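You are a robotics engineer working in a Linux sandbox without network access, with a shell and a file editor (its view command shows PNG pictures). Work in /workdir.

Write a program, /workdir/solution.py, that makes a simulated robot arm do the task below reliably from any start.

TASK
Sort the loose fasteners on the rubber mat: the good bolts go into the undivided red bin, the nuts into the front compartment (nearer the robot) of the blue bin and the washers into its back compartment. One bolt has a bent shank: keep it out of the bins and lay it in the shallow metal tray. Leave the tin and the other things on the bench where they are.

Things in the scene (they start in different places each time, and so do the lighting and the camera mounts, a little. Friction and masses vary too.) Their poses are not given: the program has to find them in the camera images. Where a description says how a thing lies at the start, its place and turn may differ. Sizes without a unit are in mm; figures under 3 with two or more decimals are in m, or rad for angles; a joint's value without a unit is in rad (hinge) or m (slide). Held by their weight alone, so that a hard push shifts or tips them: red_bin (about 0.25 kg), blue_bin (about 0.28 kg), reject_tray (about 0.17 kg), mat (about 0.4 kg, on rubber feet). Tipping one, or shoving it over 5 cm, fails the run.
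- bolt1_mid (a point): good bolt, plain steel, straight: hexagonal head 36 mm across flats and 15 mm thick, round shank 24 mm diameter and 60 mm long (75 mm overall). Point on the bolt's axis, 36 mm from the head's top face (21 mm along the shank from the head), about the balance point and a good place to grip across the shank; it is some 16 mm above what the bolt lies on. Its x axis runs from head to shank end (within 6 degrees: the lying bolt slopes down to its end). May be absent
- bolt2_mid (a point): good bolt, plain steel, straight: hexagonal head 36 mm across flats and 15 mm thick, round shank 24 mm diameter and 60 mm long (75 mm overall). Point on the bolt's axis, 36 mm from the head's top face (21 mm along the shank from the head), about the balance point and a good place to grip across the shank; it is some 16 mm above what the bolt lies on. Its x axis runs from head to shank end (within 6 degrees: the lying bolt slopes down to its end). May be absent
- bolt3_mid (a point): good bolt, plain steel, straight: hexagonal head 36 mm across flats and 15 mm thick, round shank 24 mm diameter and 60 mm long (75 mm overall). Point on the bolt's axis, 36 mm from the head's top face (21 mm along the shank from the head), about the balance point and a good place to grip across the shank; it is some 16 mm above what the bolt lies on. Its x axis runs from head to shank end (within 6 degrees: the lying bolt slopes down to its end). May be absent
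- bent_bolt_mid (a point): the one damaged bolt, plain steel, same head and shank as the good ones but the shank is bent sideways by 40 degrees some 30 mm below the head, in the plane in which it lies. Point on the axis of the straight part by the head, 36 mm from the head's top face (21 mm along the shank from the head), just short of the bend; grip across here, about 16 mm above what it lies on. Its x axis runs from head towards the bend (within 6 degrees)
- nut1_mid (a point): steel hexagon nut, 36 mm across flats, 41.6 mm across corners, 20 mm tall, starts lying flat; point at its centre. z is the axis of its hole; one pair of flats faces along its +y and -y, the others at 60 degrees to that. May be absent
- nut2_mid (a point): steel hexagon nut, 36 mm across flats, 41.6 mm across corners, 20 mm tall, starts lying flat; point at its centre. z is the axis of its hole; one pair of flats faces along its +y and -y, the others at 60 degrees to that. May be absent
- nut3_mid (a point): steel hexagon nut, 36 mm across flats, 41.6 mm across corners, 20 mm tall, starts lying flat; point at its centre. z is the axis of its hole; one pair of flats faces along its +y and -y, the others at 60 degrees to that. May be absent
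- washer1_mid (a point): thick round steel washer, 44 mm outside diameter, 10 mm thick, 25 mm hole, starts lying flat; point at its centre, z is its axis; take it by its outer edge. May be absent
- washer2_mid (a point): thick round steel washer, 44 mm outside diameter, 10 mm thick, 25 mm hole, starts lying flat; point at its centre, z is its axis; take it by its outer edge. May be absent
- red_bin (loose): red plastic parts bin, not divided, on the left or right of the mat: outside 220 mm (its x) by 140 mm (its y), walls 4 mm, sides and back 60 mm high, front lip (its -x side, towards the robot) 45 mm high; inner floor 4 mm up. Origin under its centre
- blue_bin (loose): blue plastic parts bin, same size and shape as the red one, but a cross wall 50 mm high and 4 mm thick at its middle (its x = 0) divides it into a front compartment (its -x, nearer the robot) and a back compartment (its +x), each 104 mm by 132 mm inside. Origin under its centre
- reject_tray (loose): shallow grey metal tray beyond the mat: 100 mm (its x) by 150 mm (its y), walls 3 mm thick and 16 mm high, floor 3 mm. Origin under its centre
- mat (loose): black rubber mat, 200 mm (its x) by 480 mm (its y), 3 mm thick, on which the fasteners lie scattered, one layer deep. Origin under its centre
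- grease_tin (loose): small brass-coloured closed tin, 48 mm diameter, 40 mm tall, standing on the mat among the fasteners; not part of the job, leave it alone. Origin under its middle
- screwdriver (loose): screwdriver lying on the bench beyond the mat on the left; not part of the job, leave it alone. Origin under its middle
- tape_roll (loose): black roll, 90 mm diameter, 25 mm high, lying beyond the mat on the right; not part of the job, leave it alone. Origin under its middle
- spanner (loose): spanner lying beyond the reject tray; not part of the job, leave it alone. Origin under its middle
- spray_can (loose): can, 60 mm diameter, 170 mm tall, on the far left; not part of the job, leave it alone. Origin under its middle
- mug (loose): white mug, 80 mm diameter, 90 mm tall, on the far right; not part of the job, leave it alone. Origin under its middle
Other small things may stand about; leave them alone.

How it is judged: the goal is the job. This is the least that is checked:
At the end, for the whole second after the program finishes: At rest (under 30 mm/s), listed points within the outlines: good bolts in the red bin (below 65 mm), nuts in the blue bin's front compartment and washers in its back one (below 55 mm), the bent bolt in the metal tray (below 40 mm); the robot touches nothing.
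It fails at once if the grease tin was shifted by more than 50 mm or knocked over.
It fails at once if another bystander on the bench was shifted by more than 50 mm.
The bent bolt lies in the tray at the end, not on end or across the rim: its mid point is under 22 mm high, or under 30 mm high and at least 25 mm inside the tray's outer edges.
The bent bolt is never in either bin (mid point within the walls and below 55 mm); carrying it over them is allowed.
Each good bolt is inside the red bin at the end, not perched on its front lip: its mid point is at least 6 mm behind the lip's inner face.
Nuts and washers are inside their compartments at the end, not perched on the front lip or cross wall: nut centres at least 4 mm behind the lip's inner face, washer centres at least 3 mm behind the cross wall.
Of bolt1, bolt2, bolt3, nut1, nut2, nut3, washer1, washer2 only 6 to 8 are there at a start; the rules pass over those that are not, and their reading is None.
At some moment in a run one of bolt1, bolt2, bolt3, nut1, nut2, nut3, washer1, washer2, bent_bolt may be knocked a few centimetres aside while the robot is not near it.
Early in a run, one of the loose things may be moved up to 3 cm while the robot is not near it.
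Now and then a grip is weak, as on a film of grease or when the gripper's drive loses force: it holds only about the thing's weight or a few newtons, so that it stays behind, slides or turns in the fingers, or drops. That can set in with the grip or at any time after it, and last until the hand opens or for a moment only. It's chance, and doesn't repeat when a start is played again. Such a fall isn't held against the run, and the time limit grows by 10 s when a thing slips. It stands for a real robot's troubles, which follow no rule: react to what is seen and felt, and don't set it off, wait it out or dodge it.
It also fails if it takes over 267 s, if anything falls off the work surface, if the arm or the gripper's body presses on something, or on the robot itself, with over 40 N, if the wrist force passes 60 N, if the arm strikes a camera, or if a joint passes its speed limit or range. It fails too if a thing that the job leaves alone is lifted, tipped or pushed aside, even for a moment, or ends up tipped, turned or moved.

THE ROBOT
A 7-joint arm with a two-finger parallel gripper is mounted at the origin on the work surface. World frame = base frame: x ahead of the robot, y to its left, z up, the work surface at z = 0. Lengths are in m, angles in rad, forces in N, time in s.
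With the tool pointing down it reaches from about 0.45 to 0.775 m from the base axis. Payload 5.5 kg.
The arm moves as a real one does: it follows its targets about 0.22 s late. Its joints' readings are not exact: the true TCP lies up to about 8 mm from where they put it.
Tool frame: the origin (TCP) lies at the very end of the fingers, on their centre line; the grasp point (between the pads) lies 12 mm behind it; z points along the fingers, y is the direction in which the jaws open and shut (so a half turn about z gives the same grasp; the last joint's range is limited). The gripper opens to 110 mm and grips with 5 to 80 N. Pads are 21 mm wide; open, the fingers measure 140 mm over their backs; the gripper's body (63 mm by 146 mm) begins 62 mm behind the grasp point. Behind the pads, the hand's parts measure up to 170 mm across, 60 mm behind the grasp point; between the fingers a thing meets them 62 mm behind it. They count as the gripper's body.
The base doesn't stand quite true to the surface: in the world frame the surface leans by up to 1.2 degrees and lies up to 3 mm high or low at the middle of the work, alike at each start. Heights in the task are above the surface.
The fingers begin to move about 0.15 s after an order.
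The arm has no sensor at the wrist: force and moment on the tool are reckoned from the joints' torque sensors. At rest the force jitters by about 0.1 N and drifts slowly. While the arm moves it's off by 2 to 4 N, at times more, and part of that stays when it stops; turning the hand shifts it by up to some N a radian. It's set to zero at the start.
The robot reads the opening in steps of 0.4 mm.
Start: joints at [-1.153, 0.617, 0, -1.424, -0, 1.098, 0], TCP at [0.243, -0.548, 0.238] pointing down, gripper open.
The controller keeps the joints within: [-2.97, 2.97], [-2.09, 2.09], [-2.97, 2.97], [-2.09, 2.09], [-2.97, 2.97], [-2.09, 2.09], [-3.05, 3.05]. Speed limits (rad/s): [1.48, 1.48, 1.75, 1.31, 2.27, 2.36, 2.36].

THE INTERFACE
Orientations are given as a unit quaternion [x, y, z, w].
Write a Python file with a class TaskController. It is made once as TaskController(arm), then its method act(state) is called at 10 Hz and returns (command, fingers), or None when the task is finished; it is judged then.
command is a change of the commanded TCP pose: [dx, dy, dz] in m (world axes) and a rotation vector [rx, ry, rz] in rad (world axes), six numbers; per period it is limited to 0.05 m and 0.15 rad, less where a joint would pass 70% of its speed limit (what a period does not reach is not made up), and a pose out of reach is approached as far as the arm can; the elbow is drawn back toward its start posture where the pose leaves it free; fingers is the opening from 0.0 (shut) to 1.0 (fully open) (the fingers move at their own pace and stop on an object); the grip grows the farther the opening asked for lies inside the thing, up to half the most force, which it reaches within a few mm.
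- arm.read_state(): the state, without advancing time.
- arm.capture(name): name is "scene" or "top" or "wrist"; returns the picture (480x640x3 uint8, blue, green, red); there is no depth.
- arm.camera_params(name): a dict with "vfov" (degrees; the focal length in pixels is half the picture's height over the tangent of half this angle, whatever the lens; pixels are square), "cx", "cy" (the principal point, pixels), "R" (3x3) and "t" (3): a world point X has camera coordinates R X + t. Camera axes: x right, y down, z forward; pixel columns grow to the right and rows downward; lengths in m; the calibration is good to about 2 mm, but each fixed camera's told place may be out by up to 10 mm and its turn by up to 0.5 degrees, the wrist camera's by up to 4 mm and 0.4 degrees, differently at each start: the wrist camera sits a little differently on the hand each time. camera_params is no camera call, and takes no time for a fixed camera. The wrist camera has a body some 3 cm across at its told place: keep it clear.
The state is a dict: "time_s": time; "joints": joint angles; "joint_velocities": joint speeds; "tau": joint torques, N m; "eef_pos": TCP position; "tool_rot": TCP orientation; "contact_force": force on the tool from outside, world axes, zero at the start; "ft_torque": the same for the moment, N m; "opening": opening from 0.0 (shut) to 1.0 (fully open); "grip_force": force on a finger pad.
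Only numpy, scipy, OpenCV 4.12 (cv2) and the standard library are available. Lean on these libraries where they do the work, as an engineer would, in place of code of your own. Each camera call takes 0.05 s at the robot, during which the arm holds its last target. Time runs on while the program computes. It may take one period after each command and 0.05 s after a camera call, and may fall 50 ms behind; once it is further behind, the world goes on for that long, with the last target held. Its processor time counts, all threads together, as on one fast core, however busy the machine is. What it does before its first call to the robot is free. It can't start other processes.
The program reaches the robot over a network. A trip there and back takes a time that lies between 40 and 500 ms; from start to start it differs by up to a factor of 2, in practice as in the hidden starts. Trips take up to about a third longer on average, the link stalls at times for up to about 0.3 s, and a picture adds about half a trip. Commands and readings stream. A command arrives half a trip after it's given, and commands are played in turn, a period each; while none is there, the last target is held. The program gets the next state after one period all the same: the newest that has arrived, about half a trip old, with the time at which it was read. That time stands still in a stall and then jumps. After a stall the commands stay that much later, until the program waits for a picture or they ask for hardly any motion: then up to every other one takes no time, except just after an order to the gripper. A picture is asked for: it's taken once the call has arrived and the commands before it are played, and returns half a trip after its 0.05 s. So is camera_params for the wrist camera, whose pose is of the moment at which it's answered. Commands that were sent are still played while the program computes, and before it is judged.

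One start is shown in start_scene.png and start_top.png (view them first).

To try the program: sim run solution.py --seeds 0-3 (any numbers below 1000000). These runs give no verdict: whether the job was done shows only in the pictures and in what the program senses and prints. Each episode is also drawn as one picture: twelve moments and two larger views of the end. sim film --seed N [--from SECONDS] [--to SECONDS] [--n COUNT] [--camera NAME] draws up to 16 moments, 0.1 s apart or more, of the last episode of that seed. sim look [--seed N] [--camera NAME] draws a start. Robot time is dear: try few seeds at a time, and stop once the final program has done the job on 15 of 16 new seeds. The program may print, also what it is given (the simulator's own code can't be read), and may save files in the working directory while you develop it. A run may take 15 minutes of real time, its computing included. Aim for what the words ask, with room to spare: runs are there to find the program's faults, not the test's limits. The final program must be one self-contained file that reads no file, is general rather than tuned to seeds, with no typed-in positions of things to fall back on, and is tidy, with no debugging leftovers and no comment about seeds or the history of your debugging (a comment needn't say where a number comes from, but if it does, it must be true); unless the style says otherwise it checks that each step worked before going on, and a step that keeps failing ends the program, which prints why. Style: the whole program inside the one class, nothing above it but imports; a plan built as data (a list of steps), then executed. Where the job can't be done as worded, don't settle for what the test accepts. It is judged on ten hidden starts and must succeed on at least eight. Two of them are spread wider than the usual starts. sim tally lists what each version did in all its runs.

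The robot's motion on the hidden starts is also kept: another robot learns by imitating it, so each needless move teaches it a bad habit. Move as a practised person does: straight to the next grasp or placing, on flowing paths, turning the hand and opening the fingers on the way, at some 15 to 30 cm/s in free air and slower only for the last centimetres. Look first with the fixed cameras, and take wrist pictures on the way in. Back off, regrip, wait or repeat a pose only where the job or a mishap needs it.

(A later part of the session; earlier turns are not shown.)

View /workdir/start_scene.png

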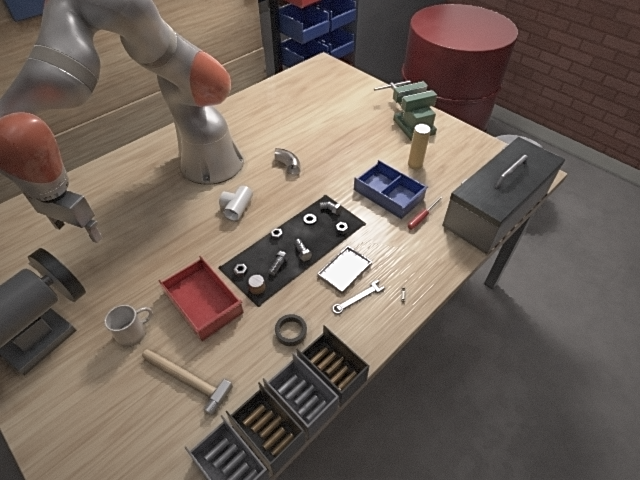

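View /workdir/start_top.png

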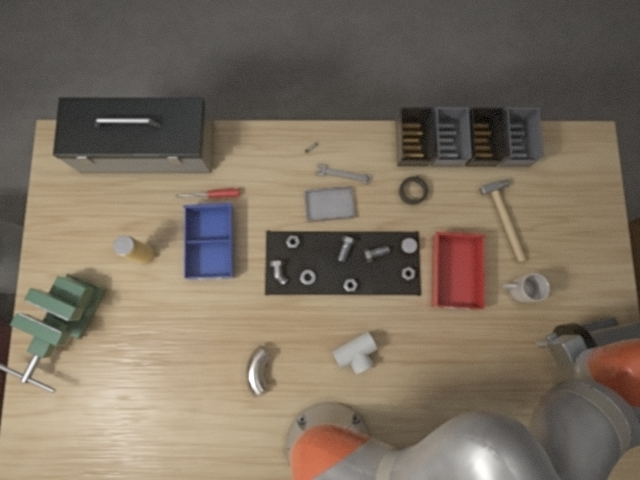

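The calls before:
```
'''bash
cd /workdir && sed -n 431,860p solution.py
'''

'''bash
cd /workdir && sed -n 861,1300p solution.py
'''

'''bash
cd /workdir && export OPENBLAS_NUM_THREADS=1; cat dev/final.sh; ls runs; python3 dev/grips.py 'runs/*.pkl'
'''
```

```text
    def feel_grip(self):
        """Brakes and reports the mishap if the held part has left the fingers."""
        if not self.held:
            return
        part, here = self.held["part"], self.hand_pose()
        if self.opening() > self.held["width"] - 0.007:
            if self.state["grip_force"] > 1:
                self.held["last"] = here + self.recent[2] * (1.5, 1.5, 0, 0)       # where it would land
            if self.state["grip_force"] > 25:
                self.held["shaky"] |= self.opening() < self.held["width"] - 0.001   # it has shifted in the fingers
                self.held["width"] = self.opening()
            return
        part["pose"] = self.compose(self.held["last"], self.held["pose"])
        fall = part["pose"][2] - self.ground(part["pose"])
        part["pose"][2] -= fall
        part.update(lost=bool(fall > 0.05), fallen=True, rough=False)
        self.held = None
        yield from self.command(self.target + self.recent[0] * (0.4, 0.4, 0.2 * (self.recent[0][2] > 0), 0.4))
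        raise self.Mishap("it slipped from the fingers")

    def look(self):
        """A wrist picture with its camera matrix and a mask of what the hand hides."""
        picture = self.arm.capture("wrist")
        self.state = self.arm.read_state()
        pose, expected = self.target - self.LAG @ np.array(self.recent)
        # If the arm is not where its lag puts it, the link has stalled and the picture's pose is unknown.
        if np.linalg.norm((self.hand_pose() - expected)[:3]) > 0.08 * np.linalg.norm((self.target - pose)[:3]) + 0.001:
            for _ in range(10):
                if np.abs(self.state["joint_velocities"]).max() < 0.04:
                    break
                yield from self.command(self.target)
            picture = self.arm.capture("wrist")
            self.state = self.arm.read_state()
            pose = self.hand_pose()
            if np.linalg.norm((pose - self.target)[:3]) > 0.004:
                self.target, self.attitude = pose.copy(), Rotation.from_quat(self.state["tool_rot"])
        self.recent.extendleft(np.zeros((2, 4)))
        half = self.opening() / 2
        solids = [self.cuboid((-0.012, 0.012), (side * (half - 0.001), side * (half + 0.017)), (-0.001, 0.07))
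                  for side in (1, -1)] + [self.cuboid((-0.03, 0.033), (-0.075, 0.075), (0.086, 0.1))]
        if self.held:
            model = self.models[self.held["part"]["model"]]
            held = [np.vstack([solid, solid * (1, 1, 0)]) if "hole" in model else solid for solid in model["solids"]]
            solids += [self.placed(1.1 * solid, self.held["pose"] - (0, 0, 0.002, 0)) for solid in held]
        hidden = np.zeros(picture.shape[:2], np.uint8)
        for solid in solids:
            cv2.fillConvexPoly(hidden, cv2.convexHull(np.int32(self.project(self.wrist, solid))), 1)
        hand = self.matrix(pose)
        hand[:3, :3] = self.hand_turn(pose).as_matrix()
        return dict(picture=picture, camera=self.wrist @ np.linalg.inv(hand), hidden=hidden)

    # ----------------------------------------------- choosing grips and spots

    def floor(self, point):
        """Height of the bench under a point, from the plane fitted to all heights seen so far."""
        return self.floor_terms(point) @ np.linalg.solve(self.floor_information, self.floor_evidence)

    def floor_terms(self, point):
        return np.append(1, point[:2] - self.things["mat"]["pose"][:2])

    def within(self, points, name, margin=0.0):
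        local = self.relative(points, self.things[name]["pose"])[..., :2]
        return (np.abs(local) < np.divide(self.BOXES[name][:2], 2) + margin).all(-1)

    def ground(self, point):
        """Height of whatever a part would lie on at this point."""
        return self.floor(point) + max(size[3] * self.within(point, name) for name, size in self.BOXES.items())

    def skyline(self, point):
        """TCP height above the bench from which the hand may move sideways here."""
        return 0.072 if self.within(point, "red", 0.06) or self.within(point, "blue", 0.06) else 0.052

    def floor_doubt(self, point):
        terms = self.floor_terms(point)
        return np.sqrt(terms @ np.linalg.solve(self.floor_information, terms))

    def note_height(self, point, error, sigma):
        """Tells the bench's plane that it lies higher by `error` at a point, unless that is past belief."""
        if abs(error) < 3.5 * np.hypot(self.floor_doubt(point), sigma):
            terms, height = self.floor_terms(point), self.floor(point) + error
            self.floor_information += np.outer(terms, terms) / sigma ** 2
            self.floor_evidence += terms * height / sigma ** 2

    def footprints(self, thing):
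        model = self.models[thing["model"]]
        return [self.placed(solid, thing["pose"])[:, :2] for solid in model.get("walls", model["solids"])]

    def room(self, poses, points, polygons, dots=()):
        """For each hand pose, the least distance from the hand's `points` to the obstacles; negative inside."""
        corner = poses[:, :2].mean(0) - 0.25
        size = int(0.5 / self.CELL)
        free = np.ones((size, size), np.uint8)
        for polygon in polygons:
            cells = np.int32(np.round((polygon - corner)[:, ::-1] / self.CELL * 8))
            cv2.fillConvexPoly(free, cv2.convexHull(cells), 0, shift=3)
        if len(dots):
            free[tuple(np.clip(np.int32(np.round((dots - corner) / self.CELL)), 0, size - 1).T)] = 0
        outside, inside = (cv2.distanceTransform(mask, cv2.DIST_L2, 5) for mask in (free, 1 - free))
        distance = np.minimum(outside, 50) - 2 * inside
        spots = np.complex64((poses[:, :1] - corner[0] + 1j * (poses[:, 1:2] - corner[1])) / self.CELL)
        spots = spots + np.complex64(np.exp(1j * poses[:, 3:])) * np.complex64(points @ (1, 1j) / self.CELL)
        return cv2.remap(distance, spots.imag.copy(), spots.real.copy(), cv2.INTER_LINEAR).min(1) * self.CELL

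    def finger_points(self, gap):
        across = gap / 2 + np.linspace(0, self.FINGER, 4)
        return self.cuboid(np.linspace(-self.PAD / 2, self.PAD / 2, 4), np.append(across, -across), [0])[:, :2]

    def awkwardness(self, poses):
        """Cost of hand poses: turning, nearing the last joint's limit or the arm's reach, and tall bystanders."""
        twist = np.abs(poses[:, 3] - np.arctan2(poses[:, 1], poses[:, 0]))
        cost = (0.002 * np.abs(poses[:, 3] - self.target[3]) + 0.002 * np.maximum(twist - 1.2, 0) + (twist > 2.7)
                + 0.3 * np.maximum(np.hypot(poses[:, 0], poses[:, 1]) - 0.77, 0))
        body = self.cuboid((-0.032, 0, 0.032), (-0.085, -0.04, 0.04, 0.085), [0])[:, :2]
        camera = self.circle(0.022, 6) + (0.073, -0.015)
        for name, points in (("mug", body), ("can", np.vstack([body, camera, self.circle(0.07, 10)]))):
            if name in self.things and np.linalg.norm(self.things[name]["pose"][:2] - poses[:, :2].mean(0)) < 0.3:
                room = self.room(poses, points, self.footprints(self.things[name]))
                cost += 0.2 * np.maximum(0.045 - room, 0) + 2 * np.maximum(0.015 - room, 0)
        return cost

    def choose_grip(self, part, clutter=()):
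        """The grip on a part that leaves the fingers room and turns the hand least."""
        model = self.models[part["model"]]
        others = [other for other in self.parts if other is not part and not other["lost"]]
        others += [self.things[name] for name in ("red", "blue", "tray")]
        obstacles = [polygon for other in others for polygon in self.footprints(other)]
        obstacles.append(self.circle(0.029, 16) + self.things["tin"]["pose"][:2])
        options = []
        for way in model["grips"]:
            along, aside, turn, every, width, penalty = way
            poses = [self.compose(part["pose"], (along, 0, model["tips"], angle))
                     for angle in np.radians(np.arange(turn - 540, 540, every))]
            poses = np.array([self.compose(pose, (shift, 0, 0, 0)) for pose in poses for shift in {aside, -aside}
                              if abs(pose[3] - self.target[3]) < np.pi + 0.2])
            twist = poses[:, 3] - np.arctan2(poses[:, 1], poses[:, 0])
            dip = np.abs(self.lean(poses)) * (self.PAD / 2 + np.abs(np.sin(twist)) * (width / 2 + 0.025))
            poses[:, 2] += dip
            cost = self.awkwardness(poses) + penalty + 2 * dip + 0.012 * part["bad grips"].count(way)
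            for play, risk in ((max(0.020, 0.052 - width), 0.0), (0.018, 0.002), (0.010, 0.005)):
                room = self.room(poses, self.finger_points(width + play), obstacles, clutter)
                total = cost + risk - np.minimum(room, 0.010) - 2 * np.minimum(room, 0.003)
                best = total.argmin()
                options.append(dict(cost=total[best], pose=poses[best], room=room[best], width=width,
                                    gap=width + play, way=way, makeshift=penalty > 0.01))
        return min(options, key=lambda option: option["cost"])

    def in_space(self, points, kind, margin):
        """Which points lie in the space meant for this kind, or within `margin` of it."""
        name, middle, half = self.HOMES[kind]
        local = self.relative(points, self.things[name]["pose"])[..., :2]
        return (np.abs(local - (middle, 0)) < np.add(half, margin)).all(-1)

    def company(self, part):
        """The other parts that lie where this one is to go."""
        return [other for other in self.parts
                if other is not part and not other["lost"] and self.in_space(other["pose"], self.kind(part), 0.0)]

    def choose_spot(self, part, near, clutter):
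        """The hand pose for letting go, clear of the walls and of earlier parts, and the room left to those.

        The whole space is searched, or only the surroundings of the pose `near`."""
        name, middle, half = self.HOMES[self.kind(part)]
        model, space = self.models[part["model"]], self.compose(self.things[name]["pose"], (middle, 0, 0, 0))
        if near is None:
            axes = (np.linspace(-reach, reach, 2 * int(reach / 0.007) + 3) for reach in np.subtract(half, 0.028))
            grid, step = self.placed(self.cuboid(*axes, [0]), space), np.radians(15)
            yaws = space[3] + step * (np.arange(-7, 8) + np.round((self.target[3] - space[3]) / step))
        else:
            steps = np.linspace(-0.009, 0.009, 7)
            grid, yaws = self.cuboid(steps, steps, [0]) + near[:3], near[3] + np.array([-0.1, 0, 0.1])
        poses = np.column_stack([np.repeat(grid, len(yaws), 0), np.tile(yaws, len(grid))])
        fingers, load = self.finger_points(self.held["width"] + self.RELEASE), []
        for solid in model["solids"]:
            ring = cv2.convexHull(np.float32(self.placed(solid, self.held["pose"])[:, :2]))[:, 0]
            loop = np.vstack([ring, ring[:1]])
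            load += [ring.mean(0), ring[::max(1, len(ring) // 8)],
                     self.along(loop, np.arange(0, self.lengths(loop)[-1], 0.011))]
        load = np.vstack(load)
        outside = [self.placed(self.cuboid(xs, ys, [0]), space)[:, :2] for side in (1, -1) for xs, ys in (
            ((side * half[0], side * 0.2), (-0.2, 0.2)), ((-0.2, 0.2), (side * half[1], side * 0.2)))]
        earlier = self.company(part)
        taken = [polygon for other in earlier for polygon in self.footprints(other)]
        # The fingertips stay above nuts and washers that lie flat, so they need less room from them.
        above = self.THICKNESS.get(self.kind(part), 0) * bool(earlier)
        walls = self.room(poses, np.vstack([fingers, load]), outside)
        others = np.minimum(self.room(poses, load, taken, clutter),
                            self.room(poses, fingers, taken, clutter) + 0.008 * bool(above))
        cost = self.awkwardness(poses) - 10 * np.minimum(walls, 0.007) - 2 * np.clip(others, 0, 0.009)
        cost += 0.02 * (others < 0.004) - np.minimum(walls, 0.011) * (self.kind(part) != "nut")    # nuts need the space
        if near is not None:
            cost += 0.2 * np.linalg.norm((poses - near)[:, :2], axis=1)
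        elif sum(self.kind(other) == self.kind(part) for other in self.unsorted()) > 1:
            # Fill the space from one end, or its corners, to leave room for the parts to come.
            local = self.relative(poses, space)
            if name == "red":
                cost += 0.2 * local[:, 0]
            elif earlier:
                cost -= 0.3 * np.abs(local[:, 0]) + 0.3 * np.minimum(others, 0.03)
            else:
                cost += 0.4 * np.sign(space[1]) * local[:, 1]
        else:
            cost -= 0.25 * np.minimum(np.minimum(walls, others), 0.022)
        best = cost.argmin()
        tips = max(0.0035 + self.floor_doubt(poses[best]) - self.held["pose"][2], above + 0.001)
        poses[best, 2] = self.floor(poses[best]) + self.BOXES[name][3] + tips
        return poses[best], others[best]

    # ------------------------------------------------------- keeping the scene

    def add_part(self, seen):
        """Lists a part. It is rough while only the top camera has seen it, and its merit is that of its
        last wrist sight; it is lost while its place is unknown, and fallen if it may lie any way up."""
        if all(np.linalg.norm(seen["pose"][:2] - part["pose"][:2]) > 0.025 for part in self.parts):
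            self.parts.append({**seen, "merit": 0, "sorted": False, "lost": False, "fallen": False,
                               "failures": 0, "put off": 0, "bad grips": []})

    def reading(self, rivals, *kinds):
        """The best of a thing's rival readings that is of one of these kinds."""
        return next(rival for rival in rivals if self.kind(rival) in kinds)

    def top_camera(self):
        return self.top @ self.matrix(np.append(-self.top_shift, (0, 0)))

    def note_top_error(self, thing, pose):
        """Brings all that only the top camera has seen into line with a wrist fix of one thing."""
        error = pose[:2] - thing["pose"][:2]
        if thing["rough"] and np.linalg.norm(error) < 0.035:
            self.top_errors.append(error + self.top_shift)
            change = np.median(self.top_errors, axis=0) - self.top_shift
            self.top_shift += change
            for other in self.parts + list(self.things.values()):
                other["pose"][:2] += change * other["rough"]

    def top_picture(self):
        """A picture from the top camera in which the arm, and nothing else, is black."""
        picture = np.maximum(self.arm.capture("top"), 1)
        base, shoulder = self.state["joints"][:2]
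        elbow = Rotation.from_euler("yz", [shoulder, base]).apply((0, 0, self.UPPER_ARM))
        links = np.array([(0, 0, 0), (0, 0, self.SHOULDER), elbow + (0, 0, self.SHOULDER),
                          self.state["eef_pos"] + (0, 0, self.HAND), self.state["eef_pos"] + (0, 0, 0.04)])
        for link in zip(links, links[1:]):
            girth = np.vstack([np.column_stack([self.circle(0.09, 8), np.zeros(8)]) + end for end in link])
            cv2.fillConvexPoly(picture, cv2.convexHull(np.int32(self.project(self.top_camera(), girth))), (0, 0, 0))
        return picture

    def box_view(self, picture, part):
        """A top picture as a view that is lined up with the part's container."""
        box = self.things[self.HOMES[self.kind(part)][0]]
        shift = np.append(box["from_top"][:2] - box["pose"][:2], (-self.floor(box["pose"]), 0))
        return dict(picture=picture, camera=self.top @ self.matrix(shift), hidden=np.uint8(picture[..., 0] == 0))

    def top_view(self, picture, corner, shape):
        """Steel map of a top picture, the cells that are well clear of the arm, and all cells' positions."""
        view = self.rectify(picture, self.top_camera(), corner, shape, self.CELL)
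        clear = cv2.erode(view[..., 0], np.ones((35, 35))) > 0
        return self.steel_map(view, blurred=True), clear, self.cell_positions(corner, shape)

    def scan_mat(self, picture, margin):
        """The rival readings of each thing that a top picture shows on the mat or within `margin` of it."""
        mat = self.things["mat"]
        outline = self.footprints(mat)[0]
        corner = np.append(outline.min(0) - 0.07, self.floor(mat["pose"]) + 0.018)
        steel, area, points = self.top_view(picture, corner, np.int32((np.ptp(outline, axis=0) + 0.14) / self.CELL))
        area &= self.within(points, "mat", margin)
        for name in ("red", "blue", "tray"):
            area &= ~self.within(points, name, 0.018)
        found = [rivals for rivals in self.match_parts(steel, corner, area) if rivals[0]["score"] > 0.62]
        for rivals in found:
            ground = self.ground(rivals[0]["pose"])
            for seen in rivals:
                seen["pose"][2], seen["rough"] = ground, True
        return found

    def update_parts(self, picture):
        """Follows parts that have been knocked aside, and adds any that was overlooked."""
        found = self.scan_mat(picture, 0.035)
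        known = self.unsorted() + [self.things["tin"]]
        limit = 0.13
        cost = np.full((len(found), len(known)), limit)
        for i, j in np.ndindex(cost.shape):
            seen = self.reading(found[i], self.kind(known[j]))
            doubt = 0.05 * (1 - seen["score"]) + min(0.5 * (found[i][0]["score"] - seen["score"]), 0.06)
            cost[i, j] = min(np.linalg.norm(seen["pose"][:2] - known[j]["pose"][:2]) + doubt, limit)
        pairs = {i: known[j] for i, j in zip(*linear_sum_assignment(cost)) if cost[i, j] < limit}
        for i, rivals in enumerate(found):
            if i in pairs:
                seen = self.reading(rivals, self.kind(pairs[i]))
                moved = np.linalg.norm(seen["pose"][:2] - pairs[i]["pose"][:2]) > 0.012
                if moved and seen["score"] > max(0.7, rivals[0]["score"] - 0.06):
                    pairs[i].update(model=seen["model"], pose=seen["pose"], rough=True, lost=False)
                    self.plan_outdated = True
            elif rivals[0]["score"] > 0.75 and rivals[0]["model"] != "tin":
                if self.within(rivals[0]["pose"], "mat", -0.01):
                    self.add_part(rivals[0])
                    self.plan_outdated = True

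    def follow_boxes(self, picture, least=0.01):
        """Fits the mat's and the containers' outlines to a top picture, and follows moves of more than `least`."""
        view = dict(camera=self.top, hidden=np.uint8(picture[..., 0] == 0))
        for name in self.BOXES:
            box, model = self.things[name], self.models[name]
            shade = cv2.GaussianBlur(self.likeness(picture, name), (0, 0), 1)
            # The blue bin's outer walls mirror the bench and lose their colour.
            edges = model["rim"] if name == "blue" else self.outline(self.top, model, box["from_top"], 0.008)
            fit = self.fit_edges(shade, view, edges, box["from_top"], (0.01, 0.01, 0.0001, 0.05), (14, 10, 6, 4, 4))
            move = fit["pose"] - box["from_top"]
            if fit["in view"] > 0.75 and fit["support"] > 0.65 and np.linalg.norm(move * (1, 1, 0, 0.1)) > least:
                box["from_top"] = fit["pose"]
                self.move_box(name, box["pose"] + move)

    def move_box(self, name, pose):
        """Sets a container's pose; what has been put in it moves along."""
        box = self.things[name]
        for part in self.parts:
            if part["sorted"] and self.within(part["pose"], name):
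                part["pose"][:2] = self.compose(pose, self.relative(part["pose"], box["pose"]))[:2]
        box["pose"] = pose

    def refind_box(self, name):
        """Searches the top camera's picture for a container that the wrist camera has missed."""
        box = self.things[name]
        score, pose = self.match_shape(self.top_picture(), name, box["pose"][:2] - 0.06, (0.12, 0.12))
        if score > 0.45:
            box.update(pose=pose, rough=True)

    def new_steel(self, part, tried):
        """Moves a stray part to the nearest unexplained steel in a new top picture; returns that pose, or None."""
        corner, shape = np.array([0.15, -0.7, 0.018]), (380, 700)
        steel, area, points = self.top_view(self.top_picture(), corner, shape)
        before = cv2.dilate(self.top_view(self.first_picture, corner, shape)[0], np.ones((5, 5)))
        steel = np.where(self.within(points, "mat", 0.01), steel, steel - before)
        known = [thing for thing in self.parts + [self.things["tin"]] if thing is not part]
        blobs = self.opened(np.uint8((steel > 0.25) & area & ~self.covered(known, corner, shape)), 3)
        _, _, stats, centres = cv2.connectedComponentsWithStats(self.closed(blobs, 7))
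        sizes, spots = stats[:, cv2.CC_STAT_AREA], corner[:2] + centres[:, ::-1] * self.CELL
        radii, away = np.linalg.norm(spots, axis=1), np.linalg.norm(spots[:, None] - tried, axis=2)
        likely = (50 < sizes) & (sizes < 900) & (0.36 < radii) & (radii < 0.84)
        likely &= (away[:, 0] < 0.3) & (away.min(1) > 0.04)
        if not likely.any():
            return None
        spot = spots[likely][away[likely, 0].argmin()]
        part["pose"] = np.array([*spot, self.ground(spot), part["pose"][3]])
        return part["pose"].copy()

    def covered(self, things, corner, shape, margin=0.008):
        """Map cells that lie on the things or within `margin` of them."""
        mask = np.zeros(shape, np.uint8)
        for polygon in (polygon for thing in things for polygon in self.footprints(thing)):
            cv2.fillConvexPoly(mask, cv2.convexHull(np.int32(np.round((polygon - corner[:2])[:, ::-1] / self.CELL))), 1)
        size = 2 * round(margin / self.CELL) + 1
        return cv2.dilate(mask, cv2.getStructuringElement(cv2.MORPH_ELLIPSE, (size, size))) > 0

    def fit_box(self, view, name):
        """Corrects a container's pose from its rim in a wrist view; says whether the rim was found."""
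        box = self.things[name]
        start = np.array([*box["pose"][:2], self.floor(box["pose"]), box["pose"][3]])
        shade = cv2.GaussianBlur(self.likeness(view["picture"], "deep red" if name == "red" else name), (0, 0), 1)
        edges = self.models[name].get("rim") or self.outline(view["camera"], self.models[name], start, 0.006)
        fits = []
        for reaches, slack in (((14, 8, 5), 0.006), ((70, 40, 20, 10, 5), 0.02)):
            fits.append(self.fit_edges(shade, view, edges, start, (slack, slack, 0.0001, 4 * slack), reaches))
            if fits[-1]["support"] > 0.8:
                break
        fit = max(fits, key=lambda fit: fit["support"] - 5 * np.linalg.norm((fit["pose"] - start)[:2]))
        if fit["support"] < 0.5:
            return False
        free = self.fit_edges(shade, view, edges, fit["pose"], (0.003, 0.003, 0.004, 0.01), (6, 3))
        if free["support"] > 0.9 and free["depth doubt"] < 0.001:
            fit = free
            bias = 0.0 if name == "tray" else 0.002         # the bins' rims look a little small
            self.note_height(fit["pose"], fit["pose"][2] - start[2] + bias, 0.0025)
        if np.linalg.norm((fit["pose"] - start)[:2]) > 0.012 and not box["rough"]:
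            self.move_box(name, fit["pose"])
        box.update(pose=fit["pose"], rough=False)
        return True

    def strays(self, view, part, blurred=False):
        """Points of steel where a part is to go and none was put. Notes if what lies there has been stirred."""
        kind, earlier = self.kind(part), self.company(part)
        if kind == "bent" or not earlier:
            return np.zeros((0, 2))
        name = self.HOMES[kind][0]
        box, eye = self.things[name]["pose"], self.eye(view["camera"])
        corner = np.append(box[:2] - 0.14, self.ground(box) + self.THICKNESS.get(kind, 0.022))
        shape = (140, 140)
        flat = self.flatten(view, corner, shape)
        points, steel = self.cell_positions(corner, shape), self.steel_map(flat, blurred)
        at_rim = eye[:2] + (points - eye[:2]) * (eye[2] - self.floor(box) - self.BOXES[name][2]) / (eye[2] - corner[2])
        inside = self.in_space(points, kind, -0.004) & self.in_space(at_rim, kind, -0.002)
        inside &= cv2.erode(flat.max(2), np.ones((5, 5))) > 0
        bodies = np.array([self.covered([other], corner, shape, 0.0) for other in earlier])
        cells = (bodies & inside).sum((1, 2))
        shown, filled = cells / bodies.sum((1, 2)), (bodies * inside * steel).sum((1, 2)) / np.maximum(cells, 1)
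        strange = (steel > (0.35 if blurred else 0.5)) & inside & ~self.covered(earlier, corner, shape)
        clutter = self.patches(points, strange)
        # Glare looks like steel too: it has no part's shape, and leaves the known parts in their places.
        if len(clutter) > 20 and ((shown > 0.6) & (filled > 0.2)).all():
            found = self.match_parts(steel, corner, cv2.dilate(np.uint8(strange), np.ones((7, 7))) > 0)
            if all(self.reading(rivals, kind)["score"] < 0.7 for rivals in found):
                clutter = clutter[:0]
        if len(clutter) > 20 or ((shown > 0.35) & (filled < 0.04)).any():
            self.stirred.add(kind)
            return clutter
        return clutter[:0]

    def unsettled(self, part):
        """Whether things may stand higher than planned, or elsewhere, in the space a part is to go to."""
        if self.kind(part) == "bent":
            return False
        return self.kind(part) in self.stirred or any(other["lost"] for other in self.parts) or any(
            not other["sorted"] or self.models[other["model"]].get("tumbled")
            or other["pose"][2] > self.ground(other["pose"]) + 0.006 for other in self.company(part))

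    def patches(self, points, mask):
        """The points of a mask, without its specks and thin lines."""
        return points[self.opened(np.uint8(mask), 3) > 0]

    def locate(self, view, part, radius):
        """Sets the part's exact model and pose from a wrist view; returns the points of what else lies around it."""
        guess = part["pose"].copy()
        for name in ("red", "blue", "tray"):
            if self.within(guess, name, 0.05):
                self.fit_box(view, name)
        span = max(radius, 0.07) + 0.05
        corner, shape = np.append(guess[:2] - span, self.ground(guess) + 0.018), (int(2 * span / self.CELL),) * 2
        points = self.cell_positions(corner, shape)
        shade, steel, thread = self.wrist_maps(view, corner, points)
        area = np.linalg.norm(points - guess[:2], axis=2) < span - 0.03
        sights = []
        for rivals in self.match_parts(steel, corner, area, thread, part):
```

```text
            near = np.linalg.norm(rivals[0]["pose"][:2] - guess[:2]) < radius + 0.01
            if near or "sigma" in self.models[rivals[0]["model"]]:
                fits = [self.fit_part(shade, view, rival, corner[2]) for rival in rivals[:5 if near else 1]
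                        if rival["score"] > rivals[0]["score"] - 0.15]
                # A part counts as another kind than before only on clearly better evidence.
                sights.append(max(fits, key=lambda fit: fit["merit"] + 0.12 * (self.kind(fit) == self.kind(part))))
        sights = [sight for sight in sights if self.credible(sight)]
        self.set_heights(sights, view["camera"], trusted=not part["fallen"])
        self.identify(part, sights, guess, radius)
        if self.kind(part) == "bent" and self.within(part["pose"], "tray") and part["merit"] < 0.8:
            # Too faint to trust its exact pose: it lies in the tray unless steel juts out over the rim.
            beside = self.within(points, "tray", 0.025) & ~self.within(points, "tray", 0.008)
            part["sorted"] = len(self.patches(points, beside & (steel > 0.4))) == 0
        tins = [sight for sight in sights if sight["model"] == "tin" and self.within(sight["pose"], "mat", 0.03)]
        if tins:
            self.things["tin"] = dict(tins[0], rough=False)
        explained = self.within(points, "tray", 0.01) | self.covered([part] + tins, corner, shape)
        return self.patches(points, ((steel > 0.6) | self.bystanders(view, corner, points)) & ~explained)

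    def bystanders(self, view, corner, points):
        """Map cells of the open bench that a wrist view shows to be red or black instead of wooden."""
        flat = self.flatten(view, corner, points.shape[:2])
        value = flat.max(2)
        odd = (self.likeness(flat, "deep red") > 0.5) | (value < 0.3 * np.percentile(value, 95))
        boxes = np.any([self.within(points, name, 0.035 if name in ("red", "blue") else 0.015)
                        for name in self.BOXES], axis=0)
        return odd & ~boxes & (cv2.erode(value, np.ones((5, 5))) > 0)

    def set_heights(self, sights, camera, trusted):
        """Learns the bench's height from `trusted` sights, and sets all on the ground that aren't clearly above it."""
        for sight in sights:
            sigma = self.models[sight["model"]].get("sigma")
            if trusted and sigma and sight["support"] > 0.8 and sight["in view"] > 0.95:
                self.note_height(sight["pose"], sight["pose"][2] - self.ground(sight["pose"]), sigma)
        for sight in sights:
            if sight["pose"][2] < self.ground(sight["pose"]) + 0.007 or sight["in view"] < 0.8:
                self.slide(sight["pose"], sight["face"], self.ground(sight["pose"]), camera)

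    def identify(self, part, sights, guess, radius):
        """Takes the best sight within `radius` of the guess, unless it is another part's, to be this part."""
        def worth(sight):
            away = np.linalg.norm(sight["pose"][:2] - guess[:2])
            taken = any(np.linalg.norm(sight["pose"][:2] - other["pose"][:2]) < min(away, 0.015)
                        for other in self.parts if other is not part and not other["lost"])
            misread = away < 0.02 and not part["fallen"] and sight["model"] != "tin"
            fitting = self.kind(sight) == self.kind(part) or misread
            reachable = part["fallen"] or not any(self.within(sight["pose"], name) for name in ("red", "blue"))
            return (sight["merit"] - 2 * away) * (fitting and reachable and away < radius and not taken)

        best = max(sights, key=worth, default=None)
        if best is None or worth(best) <= 0:
            part["lost"] = True
            raise self.Mishap("the wrist camera does not show it")
        self.note_top_error(part, best["pose"])
        part.update(model=best["model"], pose=best["pose"], merit=best["merit"], rough=False, lost=False)
        part["sorted"] = self.in_space(np.vstack(self.footprints(part)), self.kind(part), 0.005).all()

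    def credible(self, sight):
        """Whether a sight is to be believed. Parts show faintly in the tray, and the bench has its look-alikes."""
        pose, needed = sight["pose"], self.models[sight["model"]]["merit"]
        if self.within(pose, "tray"):
            return sight["merit"] > needed - 0.12
        if any(self.within(pose, name, 0.02) for name in self.BOXES):
            return sight["merit"] > needed
        at_first, _, _ = self.top_view(self.first_picture, np.append(pose[:2] - 50 * self.CELL, 0.018), (101, 101))
        return sight["merit"] > max(needed, 0.9) and at_first[45:56, 45:56].mean() < 0.1

    def wrist_maps(self, view, corner, points):
        """A wrist view's brightness with the threads filled in, and its maps of steel and of threads."""
        shape, shown = points.shape[:2], 1 - view["hidden"]
        green = cv2.GaussianBlur(np.float32(view["picture"][..., 1]), (0, 0), 0.5)
        crests, roots = self.closed(green, 5), self.opened(green, 5)
        ripple = cv2.medianBlur(cv2.convertScaleAbs((crests - roots) / (crests + 120), alpha=1600), 9)
        thread = np.float32(self.rectify(ripple * shown, view["camera"], corner, shape, self.CELL)) / 255
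        picture = cv2.GaussianBlur(self.closed(view["picture"], 3), (0, 0), 0.8)
        flat = self.rectify(picture * shown[..., None], view["camera"], corner, shape, self.CELL)
        # Against the grey tray a part shows by its streaks of light and dark, which its shadow lacks.
        # The tray's walls have them too, and count for less.
        value = np.float32(flat.max(2))
        streaks = np.clip(5 * (1 - self.opened(value, 7) / (self.closed(value, 7) + 1)) - 0.3, 0, 1)
        streaks = self.opened(self.closed(np.maximum(streaks, thread), 3), 5)
        streaks *= np.where(self.within(points, "tray", -0.011), 1, 0.4) * (cv2.erode(value, np.ones((5, 5))) > 0)
        steel = np.where(self.within(points, "tray", 0.006), streaks, self.steel_map(flat))
        blue, green, red = cv2.split(picture)
        return np.float32(cv2.min(cv2.min(blue, green), red)) / 255, steel, thread

    def fit_part(self, shade, view, rival, level):
        """Refines a reading that was made on the plane at height `level` against the picture's edges."""
        model, camera = self.models[rival["model"]], view["camera"]
        face = np.vstack(model["solids"])[:, 2].mean() if "sigma" in model else 0.023
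        pose = np.array([*rival["pose"][:2], level - face, rival["pose"][3]])
        self.slide(pose, face, self.ground(pose), camera)
        edges = self.outline(camera, model, pose, 0.003)
        if "flat" in model and not self.within(pose, "tray", 0.02):
            # Except against the tray, the head's top flat is a bolt's brightest patch, and fixes it lengthwise.
            shifts = np.arange(-0.008, 0.019, 0.001)
            probes = self.cuboid((-0.0355, -0.029, -0.022, -0.0155), (-0.005, 0, 0.005), [0.0365])
            points = self.placed(np.vstack([probes + (shift, 0, 0) for shift in shifts]), pose)
            values = cv2.remap(shade, np.float32(self.project(camera, points))[None], None, cv2.INTER_LINEAR)
            contrast = values.reshape(len(shifts), 4, 3).mean(2) @ (-1.3, 1, 1, -0.7)
            pose = self.compose(pose, (shifts[np.argmax(contrast - 1000 * shifts ** 2)], 0, 0, 0))
            edges = [np.vstack(pair) for pair in zip(edges, model["flat"])]
        spread = (0.005, 0.005, 0.010, 0.15) if "sigma" in model else (0.003, 0.003, 0.001, 0.1)
        fit = self.fit_edges(shade, view, edges, pose, spread, (7, 4, 2, 2), 0.3)
        return dict(fit, model=rival["model"], face=face, merit=rival["score"] + 0.5 * fit["support"])

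    def slide(self, pose, face, height, camera):
        """Moves a pose to another height, along the line of sight to its point `face` high."""
        eye = self.eye(camera)
        pose[:2] = eye[:2] + (pose[:2] - eye[:2]) * (eye[2] - face - height) / (eye[2] - face - pose[2])
        pose[2] = height

    # ------------------------------------------------------------------ vision

    @staticmethod
    def lens(params):
        focal = 240 / np.tan(np.radians(params["vfov"] / 2))
        return np.array([[focal, 0, params["cx"]], [0, focal, params["cy"]], [0, 0, 1]])

    @staticmethod
    def eye(camera):
        return -np.linalg.solve(camera[:, :3], camera[:, 3])

    @staticmethod
    def project(camera, points):
        pixels = points @ camera[:, :3].T + camera[:, 3]
        return pixels[:, :2] / pixels[:, 2:]

    @staticmethod
    def rectify(picture, camera, corner, shape, cell):
        """The picture laid on the level plane through `corner`; rows run along x, columns along y."""
        plane = np.array([[0, cell, corner[0]], [cell, 0, corner[1]], [0, 0, corner[2]], [0, 0, 1]])
        return cv2.warpPerspective(picture, camera @ plane, (int(shape[1]), int(shape[0])),
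                                   flags=cv2.INTER_LINEAR | cv2.WARP_INVERSE_MAP)

    def flatten(self, view, corner, shape):
        """A view laid on a map, in which what is hidden, and nothing else, is black."""
        shown = np.maximum(view["picture"], 1) * (1 - view["hidden"][..., None])
        return self.rectify(shown, view["camera"], corner, shape, self.CELL)

    @staticmethod
    def opened(image, size):
        return cv2.morphologyEx(image, cv2.MORPH_OPEN, np.ones((size, size)))

    @staticmethod
    def closed(image, size):
        return cv2.morphologyEx(image, cv2.MORPH_CLOSE, np.ones((size, size)))

    def cell_positions(self, corner, shape):
        return np.moveaxis(np.indices(shape), 0, -1) * self.CELL + corner[:2]

    def calibrate_wrist(self):
        """Finds the wrist camera's matrix in the hand's frame, corrected by where it sees the fingertips."""
        picture, params = self.arm.capture("wrist"), self.arm.camera_params("wrist")
        hand = np.eye(4)
        hand[:3, :3] = (self.attitude * Rotation.from_euler("y", np.pi)).as_matrix()
        hand[:3, 3] = self.state["eef_pos"]
        told = self.lens(params) @ np.column_stack([params["R"], params["t"]]) @ hand
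        lines = []
        for side in (1, -1):
            x, pad, back = self.PAD / 2, side * self.opening() / 2, side * (self.opening() / 2 + self.FINGER)
            chain = np.array([(x, back, 0.045), (x, back, 0), (x, pad, 0), (-x, pad, 0), (-x, pad, 0.024)])[::side]
            lines += [chain[k:k + 2] for k in range(4)]
        edges = self.pieces(lines, 0.002, 0.0015)
        shade = -np.float32(cv2.GaussianBlur(picture, (0, 0), 0.8).max(2)) / 255
        view = dict(camera=told, hidden=np.zeros(shade.shape, np.uint8))
        fit = self.fit_edges(shade, view, edges, np.zeros(4), (0.004, 0.004, 0.004, 0.005), (14, 8, 4, 2, 2))
        trusted = fit["support"] > 0.4 and np.linalg.norm(fit["pose"][:3]) < 0.007
        self.wrist = told @ self.matrix(fit["pose"] * trusted)

    @staticmethod
    def likeness(picture, name):
        """How much each pixel has the colour of the named thing, from 0 to 1."""
        b, g, r = (np.float32(channel) for channel in cv2.split(picture))
        high = np.maximum(np.maximum(b, g), r) + 1
        if name == "red":               # even where glare has paled it
            level = ((r - g - np.abs(g - b)) / high - 0.06) * 6
        elif name == "deep red":        # not where the bin mirrors the bench
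            level = ((r - g) / high - 0.32) * 4
        elif name == "blue":
            level = ((b - r) / high - 0.05) * 2.5
        elif name == "mat":
            level = (0.65 - high / np.percentile(high, 70)) * 6 - np.abs(b - r) / 30
        else:
            level = np.minimum((0.25 - (high - np.minimum(np.minimum(b, g), r)) / high) * 9, high / 20 - 2)
        return np.clip(level, 0, 1)

    def steel_map(self, view, blurred=False):
        """Small grey things that stand out from the mat, the bench or a bin, from 0 to 1.

        For a `blurred` view it rises earlier, to show dim bolts, and slower, to keep the holes open."""
        value = np.float32(view.max(2))
        saturation = (value - view.min(2)) / (value + 1)
        bright = np.percentile(value, 97)
        wood = (saturation > 0.15) & (saturation < 0.45) & (value > 0.6 * bright)
        limit = np.median(saturation[wood]) if wood.mean() > 0.08 else 0.3
        dark = (value > 0) & (value < 0.5 * bright) & (saturation < 0.3)
        mat = np.median(value[dark]) if dark.mean() > 0.1 else 0.25 * bright
        grey = np.clip((0.88 - saturation / limit) * 4, 0, 1)
        ground = self.opened(cv2.medianBlur(np.where(grey > 0.1, value, 0), 5), 25)
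        margin, scale = (1.06, 0.55 * (bright - mat)) if blurred else (1.15, 0.6 * mat)
        excess = np.maximum(value - margin * np.maximum(ground, mat), 0)
        return np.float32(grey * (1 - np.exp(-excess / (scale + 10))))

    def match_shape(self, picture, name, corner, extent):
        """Score and pose of the best match for a box or a tall bystander in a part of a top picture."""
        cell, rim = 0.005, 0.015
        if name in self.TALL:
            length, width, level, turns = self.TALL[name][0], self.TALL[name][0], self.TALL[name][1], [0]
        else:
            length, width, level, turns = *self.BOXES[name][:2], 0.7 * self.BOXES[name][2], np.arange(-40, 41, 2)
        half = int(np.hypot(length, width) / 2 / cell) + 3
        corner = np.array([corner[0] - half * cell, corner[1] - half * cell, level])
        shape = np.divide(extent, cell) + 2 * half + 1
        view = self.likeness(self.rectify(picture, self.top_camera(), corner, shape, cell), name)
        if name in ("red", "blue"):     # fill in what glare or parts have left blank
            outlines, _ = cv2.findContours(np.uint8(view > 0.5), cv2.RETR_EXTERNAL, cv2.CHAIN_APPROX_SIMPLE)
            view = cv2.drawContours(view, outlines, -1, 1, cv2.FILLED)
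        x, y = np.mgrid[-half:half + 1, -half:half + 1] * cell
        matches = []
        for yaw in np.radians(turns):
            c, s = np.cos(yaw), np.sin(yaw)
            out = np.maximum(np.abs(c * x + s * y) - length / 2, np.abs(c * y - s * x) - width / 2)
            if name in self.TALL:
                out = np.hypot(x, y) - length / 2
            inside, border = out < 0, (out >= 0) & (out < rim)
            scores = cv2.matchTemplate(view, np.float32(inside / inside.sum() - border / border.sum()), cv2.TM_CCORR)
            _, score, _, (col, row) = cv2.minMaxLoc(scores)
            matches.append((score, np.append(corner[:2] + np.add((row, col), half) * cell, (0, yaw))))
        return max(matches, key=lambda match: match[0])

    def match_parts(self, steel, corner, area, thread=None, part=None):
        """Things in a steel map whose centres lie in `area`; for each, its rival readings, best first.

        A thread map, if given, counts towards the bolts' scores. Readings that agree with what is known
        of `part` are favoured, and it is also looked for in the ways in which it may have tumbled."""
        names, yaws, shapes, threads, supports = self.templates
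        size = 2 * self.HALF + 1
        likely = area & (cv2.GaussianBlur(steel, (0, 0), 5) > 0.1)
        rows, cols = np.nonzero(likely & (np.indices(steel.shape).sum(0) % 2 == 0))

        def correlate(image, templates, use):
            windows = np.lib.stride_tricks.sliding_window_view(np.pad(image, self.HALF), (size, size))
            patches, support = windows[rows, cols].reshape(len(rows), size * size), supports[use].T
            variation = patches ** 2 @ support - (patches @ support) ** 2 / support.sum(0)
            return patches @ templates[use].T / np.sqrt(variation + 3)

        upset = self.kind(part) if part and (part["fallen"] or self.kind(part) == "bent") else None
        use = np.flatnonzero([model["kind"] == upset or not model.get("tumbled")
                              for model in map(self.models.get, names)])
        scores = correlate(steel, shapes, use)
        if part:
            bolts = threads[use].any(1)
            scores[:, bolts] = 0.6 * scores[:, bolts] + 0.45 * correlate(thread, threads, use[bolts])
            edgewise = np.char.endswith(names[use], "on edge")      # like a piece of shank, but for the thread
            scores[:, edgewise] -= np.maximum(cv2.blur(thread, (7, 7))[rows, cols, None] - 0.3, 0)
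            scores += 0.06 * (bolts & (names[use] == part["model"]) & (np.cos(yaws[use] - part["pose"][3]) > 0.9))
        found, peaks = [], scores.max(1)
        while peaks.size and peaks.max() > 0.45:
            at = peaks.argmax()
            distance = np.hypot(rows - rows[at], cols - cols[at])
            close = np.flatnonzero(distance < 10)
            best, rivals = scores[close].max(0), []
            while best.max() > -1:
                k = best.argmax()
                i, name, yaw = close[scores[close, k].argmax()], names[use[k]], yaws[use[k]]
                pose = np.array([corner[0] + rows[i] * self.CELL, corner[1] + cols[i] * self.CELL, 0, self.wrap(yaw)])
                rivals.append(dict(model=str(name), score=best[k], pose=pose))
                best[(names[use] == name) & (np.cos(yaws[use] - yaw) > 0.6)] = -1
            found.append(rivals)
            spanned = self.covered(rivals[:1], corner, steel.shape, 0.012)
            peaks[(distance < 17) | spanned[rows, cols]] = 0
        return found

    def outline(self, camera, model, pose, step):
        """Short pieces (starts, ends) of a model's visible outline, running so that it lies on one side."""
        rings = []
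        for solid in model["solids"] + ([model["hole"]] if "hole" in model else []):
            pixels = np.float32(self.project(camera, self.placed(solid, pose)))
            order = cv2.convexHull(pixels, clockwise=solid is model.get("hole"), returnPoints=False).ravel()
            rings.append((solid[order], pixels[order]))
        starts, ends = [], []
        for ring, _ in rings:
            start, end = self.pieces([np.vstack([ring, ring[:1]])], step / 4, step)
            covers = [pixels for other, pixels in rings if other is not ring and "hole" not in model]
            bare = [all(cv2.pointPolygonTest(cover, point, True) < -1 for cover in covers)
                    for point in self.project(camera, self.placed(start, pose))]
            starts.append(start[bare])
            ends.append(end[bare])
        return np.vstack(starts), np.vstack(ends)

    def fit_edges(self, shade, view, edges, pose, spread, reaches, either_above=np.inf):
        """Moves a pose until its outline lies on edges of `shade`, searching `reaches` pixels in turn.

        The thing is brighter than its surroundings, or may be darker where those exceed `either_above`.
        Its support is the share of the visible outline that met an edge."""
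        starts, ends = edges
        camera, middles, prior, stiffness = view["camera"], (starts + ends) / 2, pose, np.array(spread) ** -2.0
        for reach in reaches:
            at = self.project(camera, self.placed(middles, pose))
            along = self.project(camera, self.placed(ends, pose)) - at
            normal = along[:, ::-1] * (1, -1) / (np.linalg.norm(along, axis=1, keepdims=True) + 1e-9)
            offsets = np.arange(-reach - 1, reach + 1.1, 0.5)
            grid = np.float32(at[:, None] + offsets[:, None] * normal[:, None])
            sideways = np.float32(normal[:, None, ::-1] * (1.5, -1.5))
            profile = np.mean([cv2.remap(shade, grid + k * sideways, None, cv2.INTER_LINEAR,
                                         borderMode=cv2.BORDER_REPLICATE) for k in (-1, 0, 1)], axis=0)
            blocked = cv2.remap(view["hidden"], grid, None, cv2.INTER_NEAREST, borderValue=1)
            drop = profile[:, :-2] - profile[:, 2:]
            drop = np.maximum(drop, -drop * (profile[:, 2:] > either_above)) * (1 - blocked[:, 1:-1])
            peak = 1 + np.argmax(drop[:, 1:-1] * np.exp(-0.5 * (offsets[2:-2] / reach) ** 2), axis=1)
            left, top, right = (drop[np.arange(len(at)), peak + k] for k in (-1, 0, 1))
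            between = 0.25 * (right - left) / np.maximum(2 * top - left - right, 1e-6)
            shift = offsets[peak + 1] + np.clip(between, -0.5, 0.5)
            visible = blocked[:, len(offsets) // 2] == 0
            weight = visible * np.clip(top / 0.025 - 0.3, 0, 1)
            nudged = (self.project(camera, self.placed(middles, pose + 1e-4 * axis)) for axis in np.eye(4))
            jacobian = np.column_stack([((pixels - at) * normal).sum(1) / 1e-4 for pixels in nudged])
            change = np.zeros(4)
            for _ in range(5):
                trust = weight / (1 + ((shift - jacobian @ change) / (0.3 * reach)) ** 2)
                covariance = np.linalg.inv(jacobian.T * trust @ jacobian + np.diag(stiffness))
                change = covariance @ (jacobian.T @ (trust * shift) + (prior - pose) * stiffness)
            pose = pose + change
        met = weight * np.exp(-0.5 * ((shift - jacobian @ change) / (0.5 * reaches[-1])) ** 2)
        return {"pose": pose, "support": met.sum() / max(visible.sum(), 25), "in view": visible.mean(),
                "depth doubt": np.sqrt(covariance[2, 2])}

    # ------------------------------------------------------ shapes and frames

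    def make_models(self):
        """Each thing as convex solids (for nuts, washers and the tin: the top face), and how it is handled.

        grips    ways to take it: (offset along its x, offset along the pads, first yaw and yaw step
                 in degrees, width, penalty)
        tips     the fingertips' height when gripping
        settle   how near that height they must be before they close
        merit    the least with which a sight of it is believed
        sigma    how well its apparent size tells its height
        turn     the span of yaws, in degrees, in which it looks different
        thread   the core of the threaded part
        flat     the two ends of the head's top flat
        tumbled  a way of lying that only comes from a fall or a knock"""
        def disc(radius, count, z):
            return np.column_stack([self.circle(radius, count), np.full(count, z)])

        def rod(begin, end, radius, count=16, origin=0.0, turn=Rotation.identity(), height=0.0162, slope=0.1):
            points = np.vstack([np.column_stack([np.full(count, x), self.circle(radius, count)]) for x in (begin, end)])
            points = turn.apply(points) + (origin, 0, height)
            points[:, 2] -= slope * points[:, 0]
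            return points

        head = rod(-0.033, -0.018, 0.0205, 6)
        flat = [self.cuboid([-0.032], (-0.0095, 0.0095), [0.037]), self.cuboid([-0.019], (0.0095, -0.0095), [0.036])]
        bolt = dict(flat=self.pieces(flat, 0.002, 0.0016), turn=360, tips=0.0075, settle=0.006, merit=0.72)
        across, by_head = (0, 0, 0, 180, 0.024, 0), (-0.029, 0, 0, 180, 0.041, 0.02)
        end_to_end = [(0.0045, 0, 90, 180, 0.075, 0.015), (0.0045, 0.007, 90, 180, 0.075, 0.02)]
        models = {
            "nut": dict(kind="nut", solids=[disc(0.01995, 6, 0.019)], hole=disc(0.0115, 6, 0.019), turn=60,
                        tips=0.0115, settle=0.004, merit=0.9, sigma=0.0025,
                        grips=[(0, 0, 0, 60, 0.036, 0), (0, 0.006, 0, 60, 0.036, 0.01)]),
            "washer": dict(kind="washer", solids=[disc(0.02185, 24, 0.010)], hole=disc(0.0124, 24, 0.010), turn=10,
                           tips=0.0046, settle=0.002, merit=0.9, sigma=0.0013, grips=[(0, 0, 0, 5, 0.044, 0)]),
            "tin": dict(kind="tin", solids=[disc(0.02225, 24, 0.040)], turn=10, merit=0.95, sigma=0.0015),
            "bolt": dict(bolt, kind="bolt", solids=[head, rod(-0.018, 0.042, 0.012)], thread=rod(0.0, 0.042, 0.008),
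                         grips=[across, by_head, (0.015, 0, 0, 180, 0.024, 0.008), *end_to_end])}
        for roll in (0, 60, 120, 180):      # the bent bolt can lie on any flat of its head that keeps its tip up
            tip = dict(origin=0.012, turn=Rotation.from_euler("zx", [40, roll], degrees=True))
            models[f"bent {roll}"] = dict(
                bolt, kind="bent", solids=[head, rod(-0.018, 0.015, 0.012), rod(0, 0.030, 0.012, **tip)],
                thread=rod(0.006, 0.030, 0.008, **tip), grips=[across, by_head, (0.005, 0, 0, 180, 0.025, 0.008)],
                tumbled=roll > 0)
        for kind, radius, count, height in (("nut", 0.0205, 6, 0.018), ("washer", 0.022, 24, 0.022)):
            half = self.THICKNESS[kind] / 2
            models[f"{kind} on edge"] = dict(
                kind=kind, solids=[rod(-half, half, radius, count, height=height, slope=0)], turn=180,
                tips=0.010, settle=0.006, merit=0.85, grips=[(0, 0, 90, 180, 2 * half, 0)], tumbled=True)
        for name, (diameter, height, _) in self.TALL.items():
            models[name] = dict(solids=[disc(diameter / 2, 16, height)])
        for name, (length, width, height, _) in self.BOXES.items():
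            x, y, wall = length / 2, width / 2, 0.004
            models[name] = dict(solids=[self.cuboid((-x, x), (-y, y), (0, height))])
            if name != "mat":
                models[name]["walls"] = [self.cuboid(xs, ys, [height]) for side in (1, -1) for xs, ys in (
                    ((side * x, side * (x - wall)), (-y, y)), ((-x, x), (side * y, side * (y - wall))))]
            if name in ("red", "blue"):
                # Outer edges of the rim, whose back overhangs; the walls below it mirror the bench.
                corners = np.array([(-x, -y), (-x, y), (x + 0.006, y), (x + 0.006, -y), (-x, -y)])
                sides = [np.column_stack([corners[k:k + 2], np.full(2, height if k else 0.045)]) for k in range(4)]
                models[name]["rim"] = self.pieces(sides, 0.012, 0.006)
        models["blue"]["walls"].append(self.cuboid((-0.002, 0.002), (-0.07, 0.07), [0.05]))
        return models

    def pieces(self, lines, margin, step):
        """Short pieces (starts, ends) spread along polylines, `margin` clear of their ends."""
        marks = [np.arange(margin, self.lengths(line)[-1] - margin, step) for line in lines]
        return tuple(np.vstack([self.along(line, at + d) for line, at in zip(lines, marks)]) for d in (-1e-4, 1e-4))

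    def make_templates(self):
        """Top views of the parts every 10 degrees: names, yaws, shapes, threads and the areas matched on."""
        size, fine = 2 * self.HALF + 1, 4

        def draw(solids, yaw):
            canvas = np.zeros((fine * size, fine * size), np.float32)
            for solid in solids:
                cells = (self.placed(solid, (0, 0, 0, yaw))[:, 1::-1] / self.CELL + size / 2) * fine - 0.5
                cv2.fillConvexPoly(canvas, cv2.convexHull(np.int32(np.round(cells))), 1)
            return cv2.resize(canvas, (size, size), interpolation=cv2.INTER_AREA)

        def normalised(image, support):
            image = cv2.GaussianBlur(image, (0, 0), 1.0)
            image = (image - image[support].mean()) * support
            return image.ravel() / (np.linalg.norm(image) + 1e-9)

        rows = []
        for name, model in self.models.items():
            for yaw in np.radians(np.arange(0, model.get("turn", 0), 10)):
                body, hole, thread = (draw(solids, yaw) for solids in (
                    model["solids"], *([model[key]] if key in model else [] for key in ("hole", "thread"))))
                shine = cv2.erode(body, np.ones((3, 3))) * thread.any()      # a bolt is brightest along its middle
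                support = cv2.dilate(body, cv2.getStructuringElement(cv2.MORPH_ELLIPSE, (9, 9))) > 0.5
                rows.append((name, yaw, normalised(body - hole + shine, support), normalised(thread, support),
                             np.float32(support.ravel())))
        return tuple(np.array(column) for column in zip(*rows))

    @staticmethod
    def circle(radius, count):
        angle = np.arange(count) * 2 * np.pi / count
        return radius * np.column_stack([np.cos(angle), np.sin(angle)])

    @staticmethod
    def cuboid(xs, ys, zs):
        return np.array([(x, y, z) for x in xs for y in ys for z in zs], float)

    @staticmethod
    def lengths(line):
        """Distance along a polyline to each of its points."""
        return np.append(0, np.cumsum(np.linalg.norm(np.diff(line, axis=0), axis=1)))

    def along(self, line, distances):
```

```text
cd /workdir; sim run solution.py --seeds $1 > /tmp/out.txt; grep -v "printed:\|drawn" /tmp/out.txt | sed 's/(forces smoothed.*limit)//'; python3 dev/ends.py; sim tally | tail -2
r_46708.pkl
r_52317.pkl
runs/r_46708.pkl 3 washer w44 r11 m1.40 5ms | 11 bolt w24 r25 m1.19 11ms | 17 nut w36 r25 m1.35 5ms | 26 washer w44 r19 m1.41 5ms | 37 nut w36 r79 m1.33 5ms | 46 bolt w24 r47 m1.17 12ms | 53 bent 0 w24 r100 m1.05 7ms
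runs/r_52317.pkl 3 nut w36 r27 m1.36 6ms | 10 bolt w24 r48 m1.23 12ms | 18 bolt w24 r6 m1.16 12ms | 24 nut w36 r41 m1.30 6ms | 31 washer w44 r11 m1.38 5ms | 38 washer w44 r31 m1.41 5ms | 45 nut w36 r37 m1.29 6ms | 55 bolt w24 r31 m1.21 12ms | 63 bent 0 w24 r25 m1.18 7ms
```

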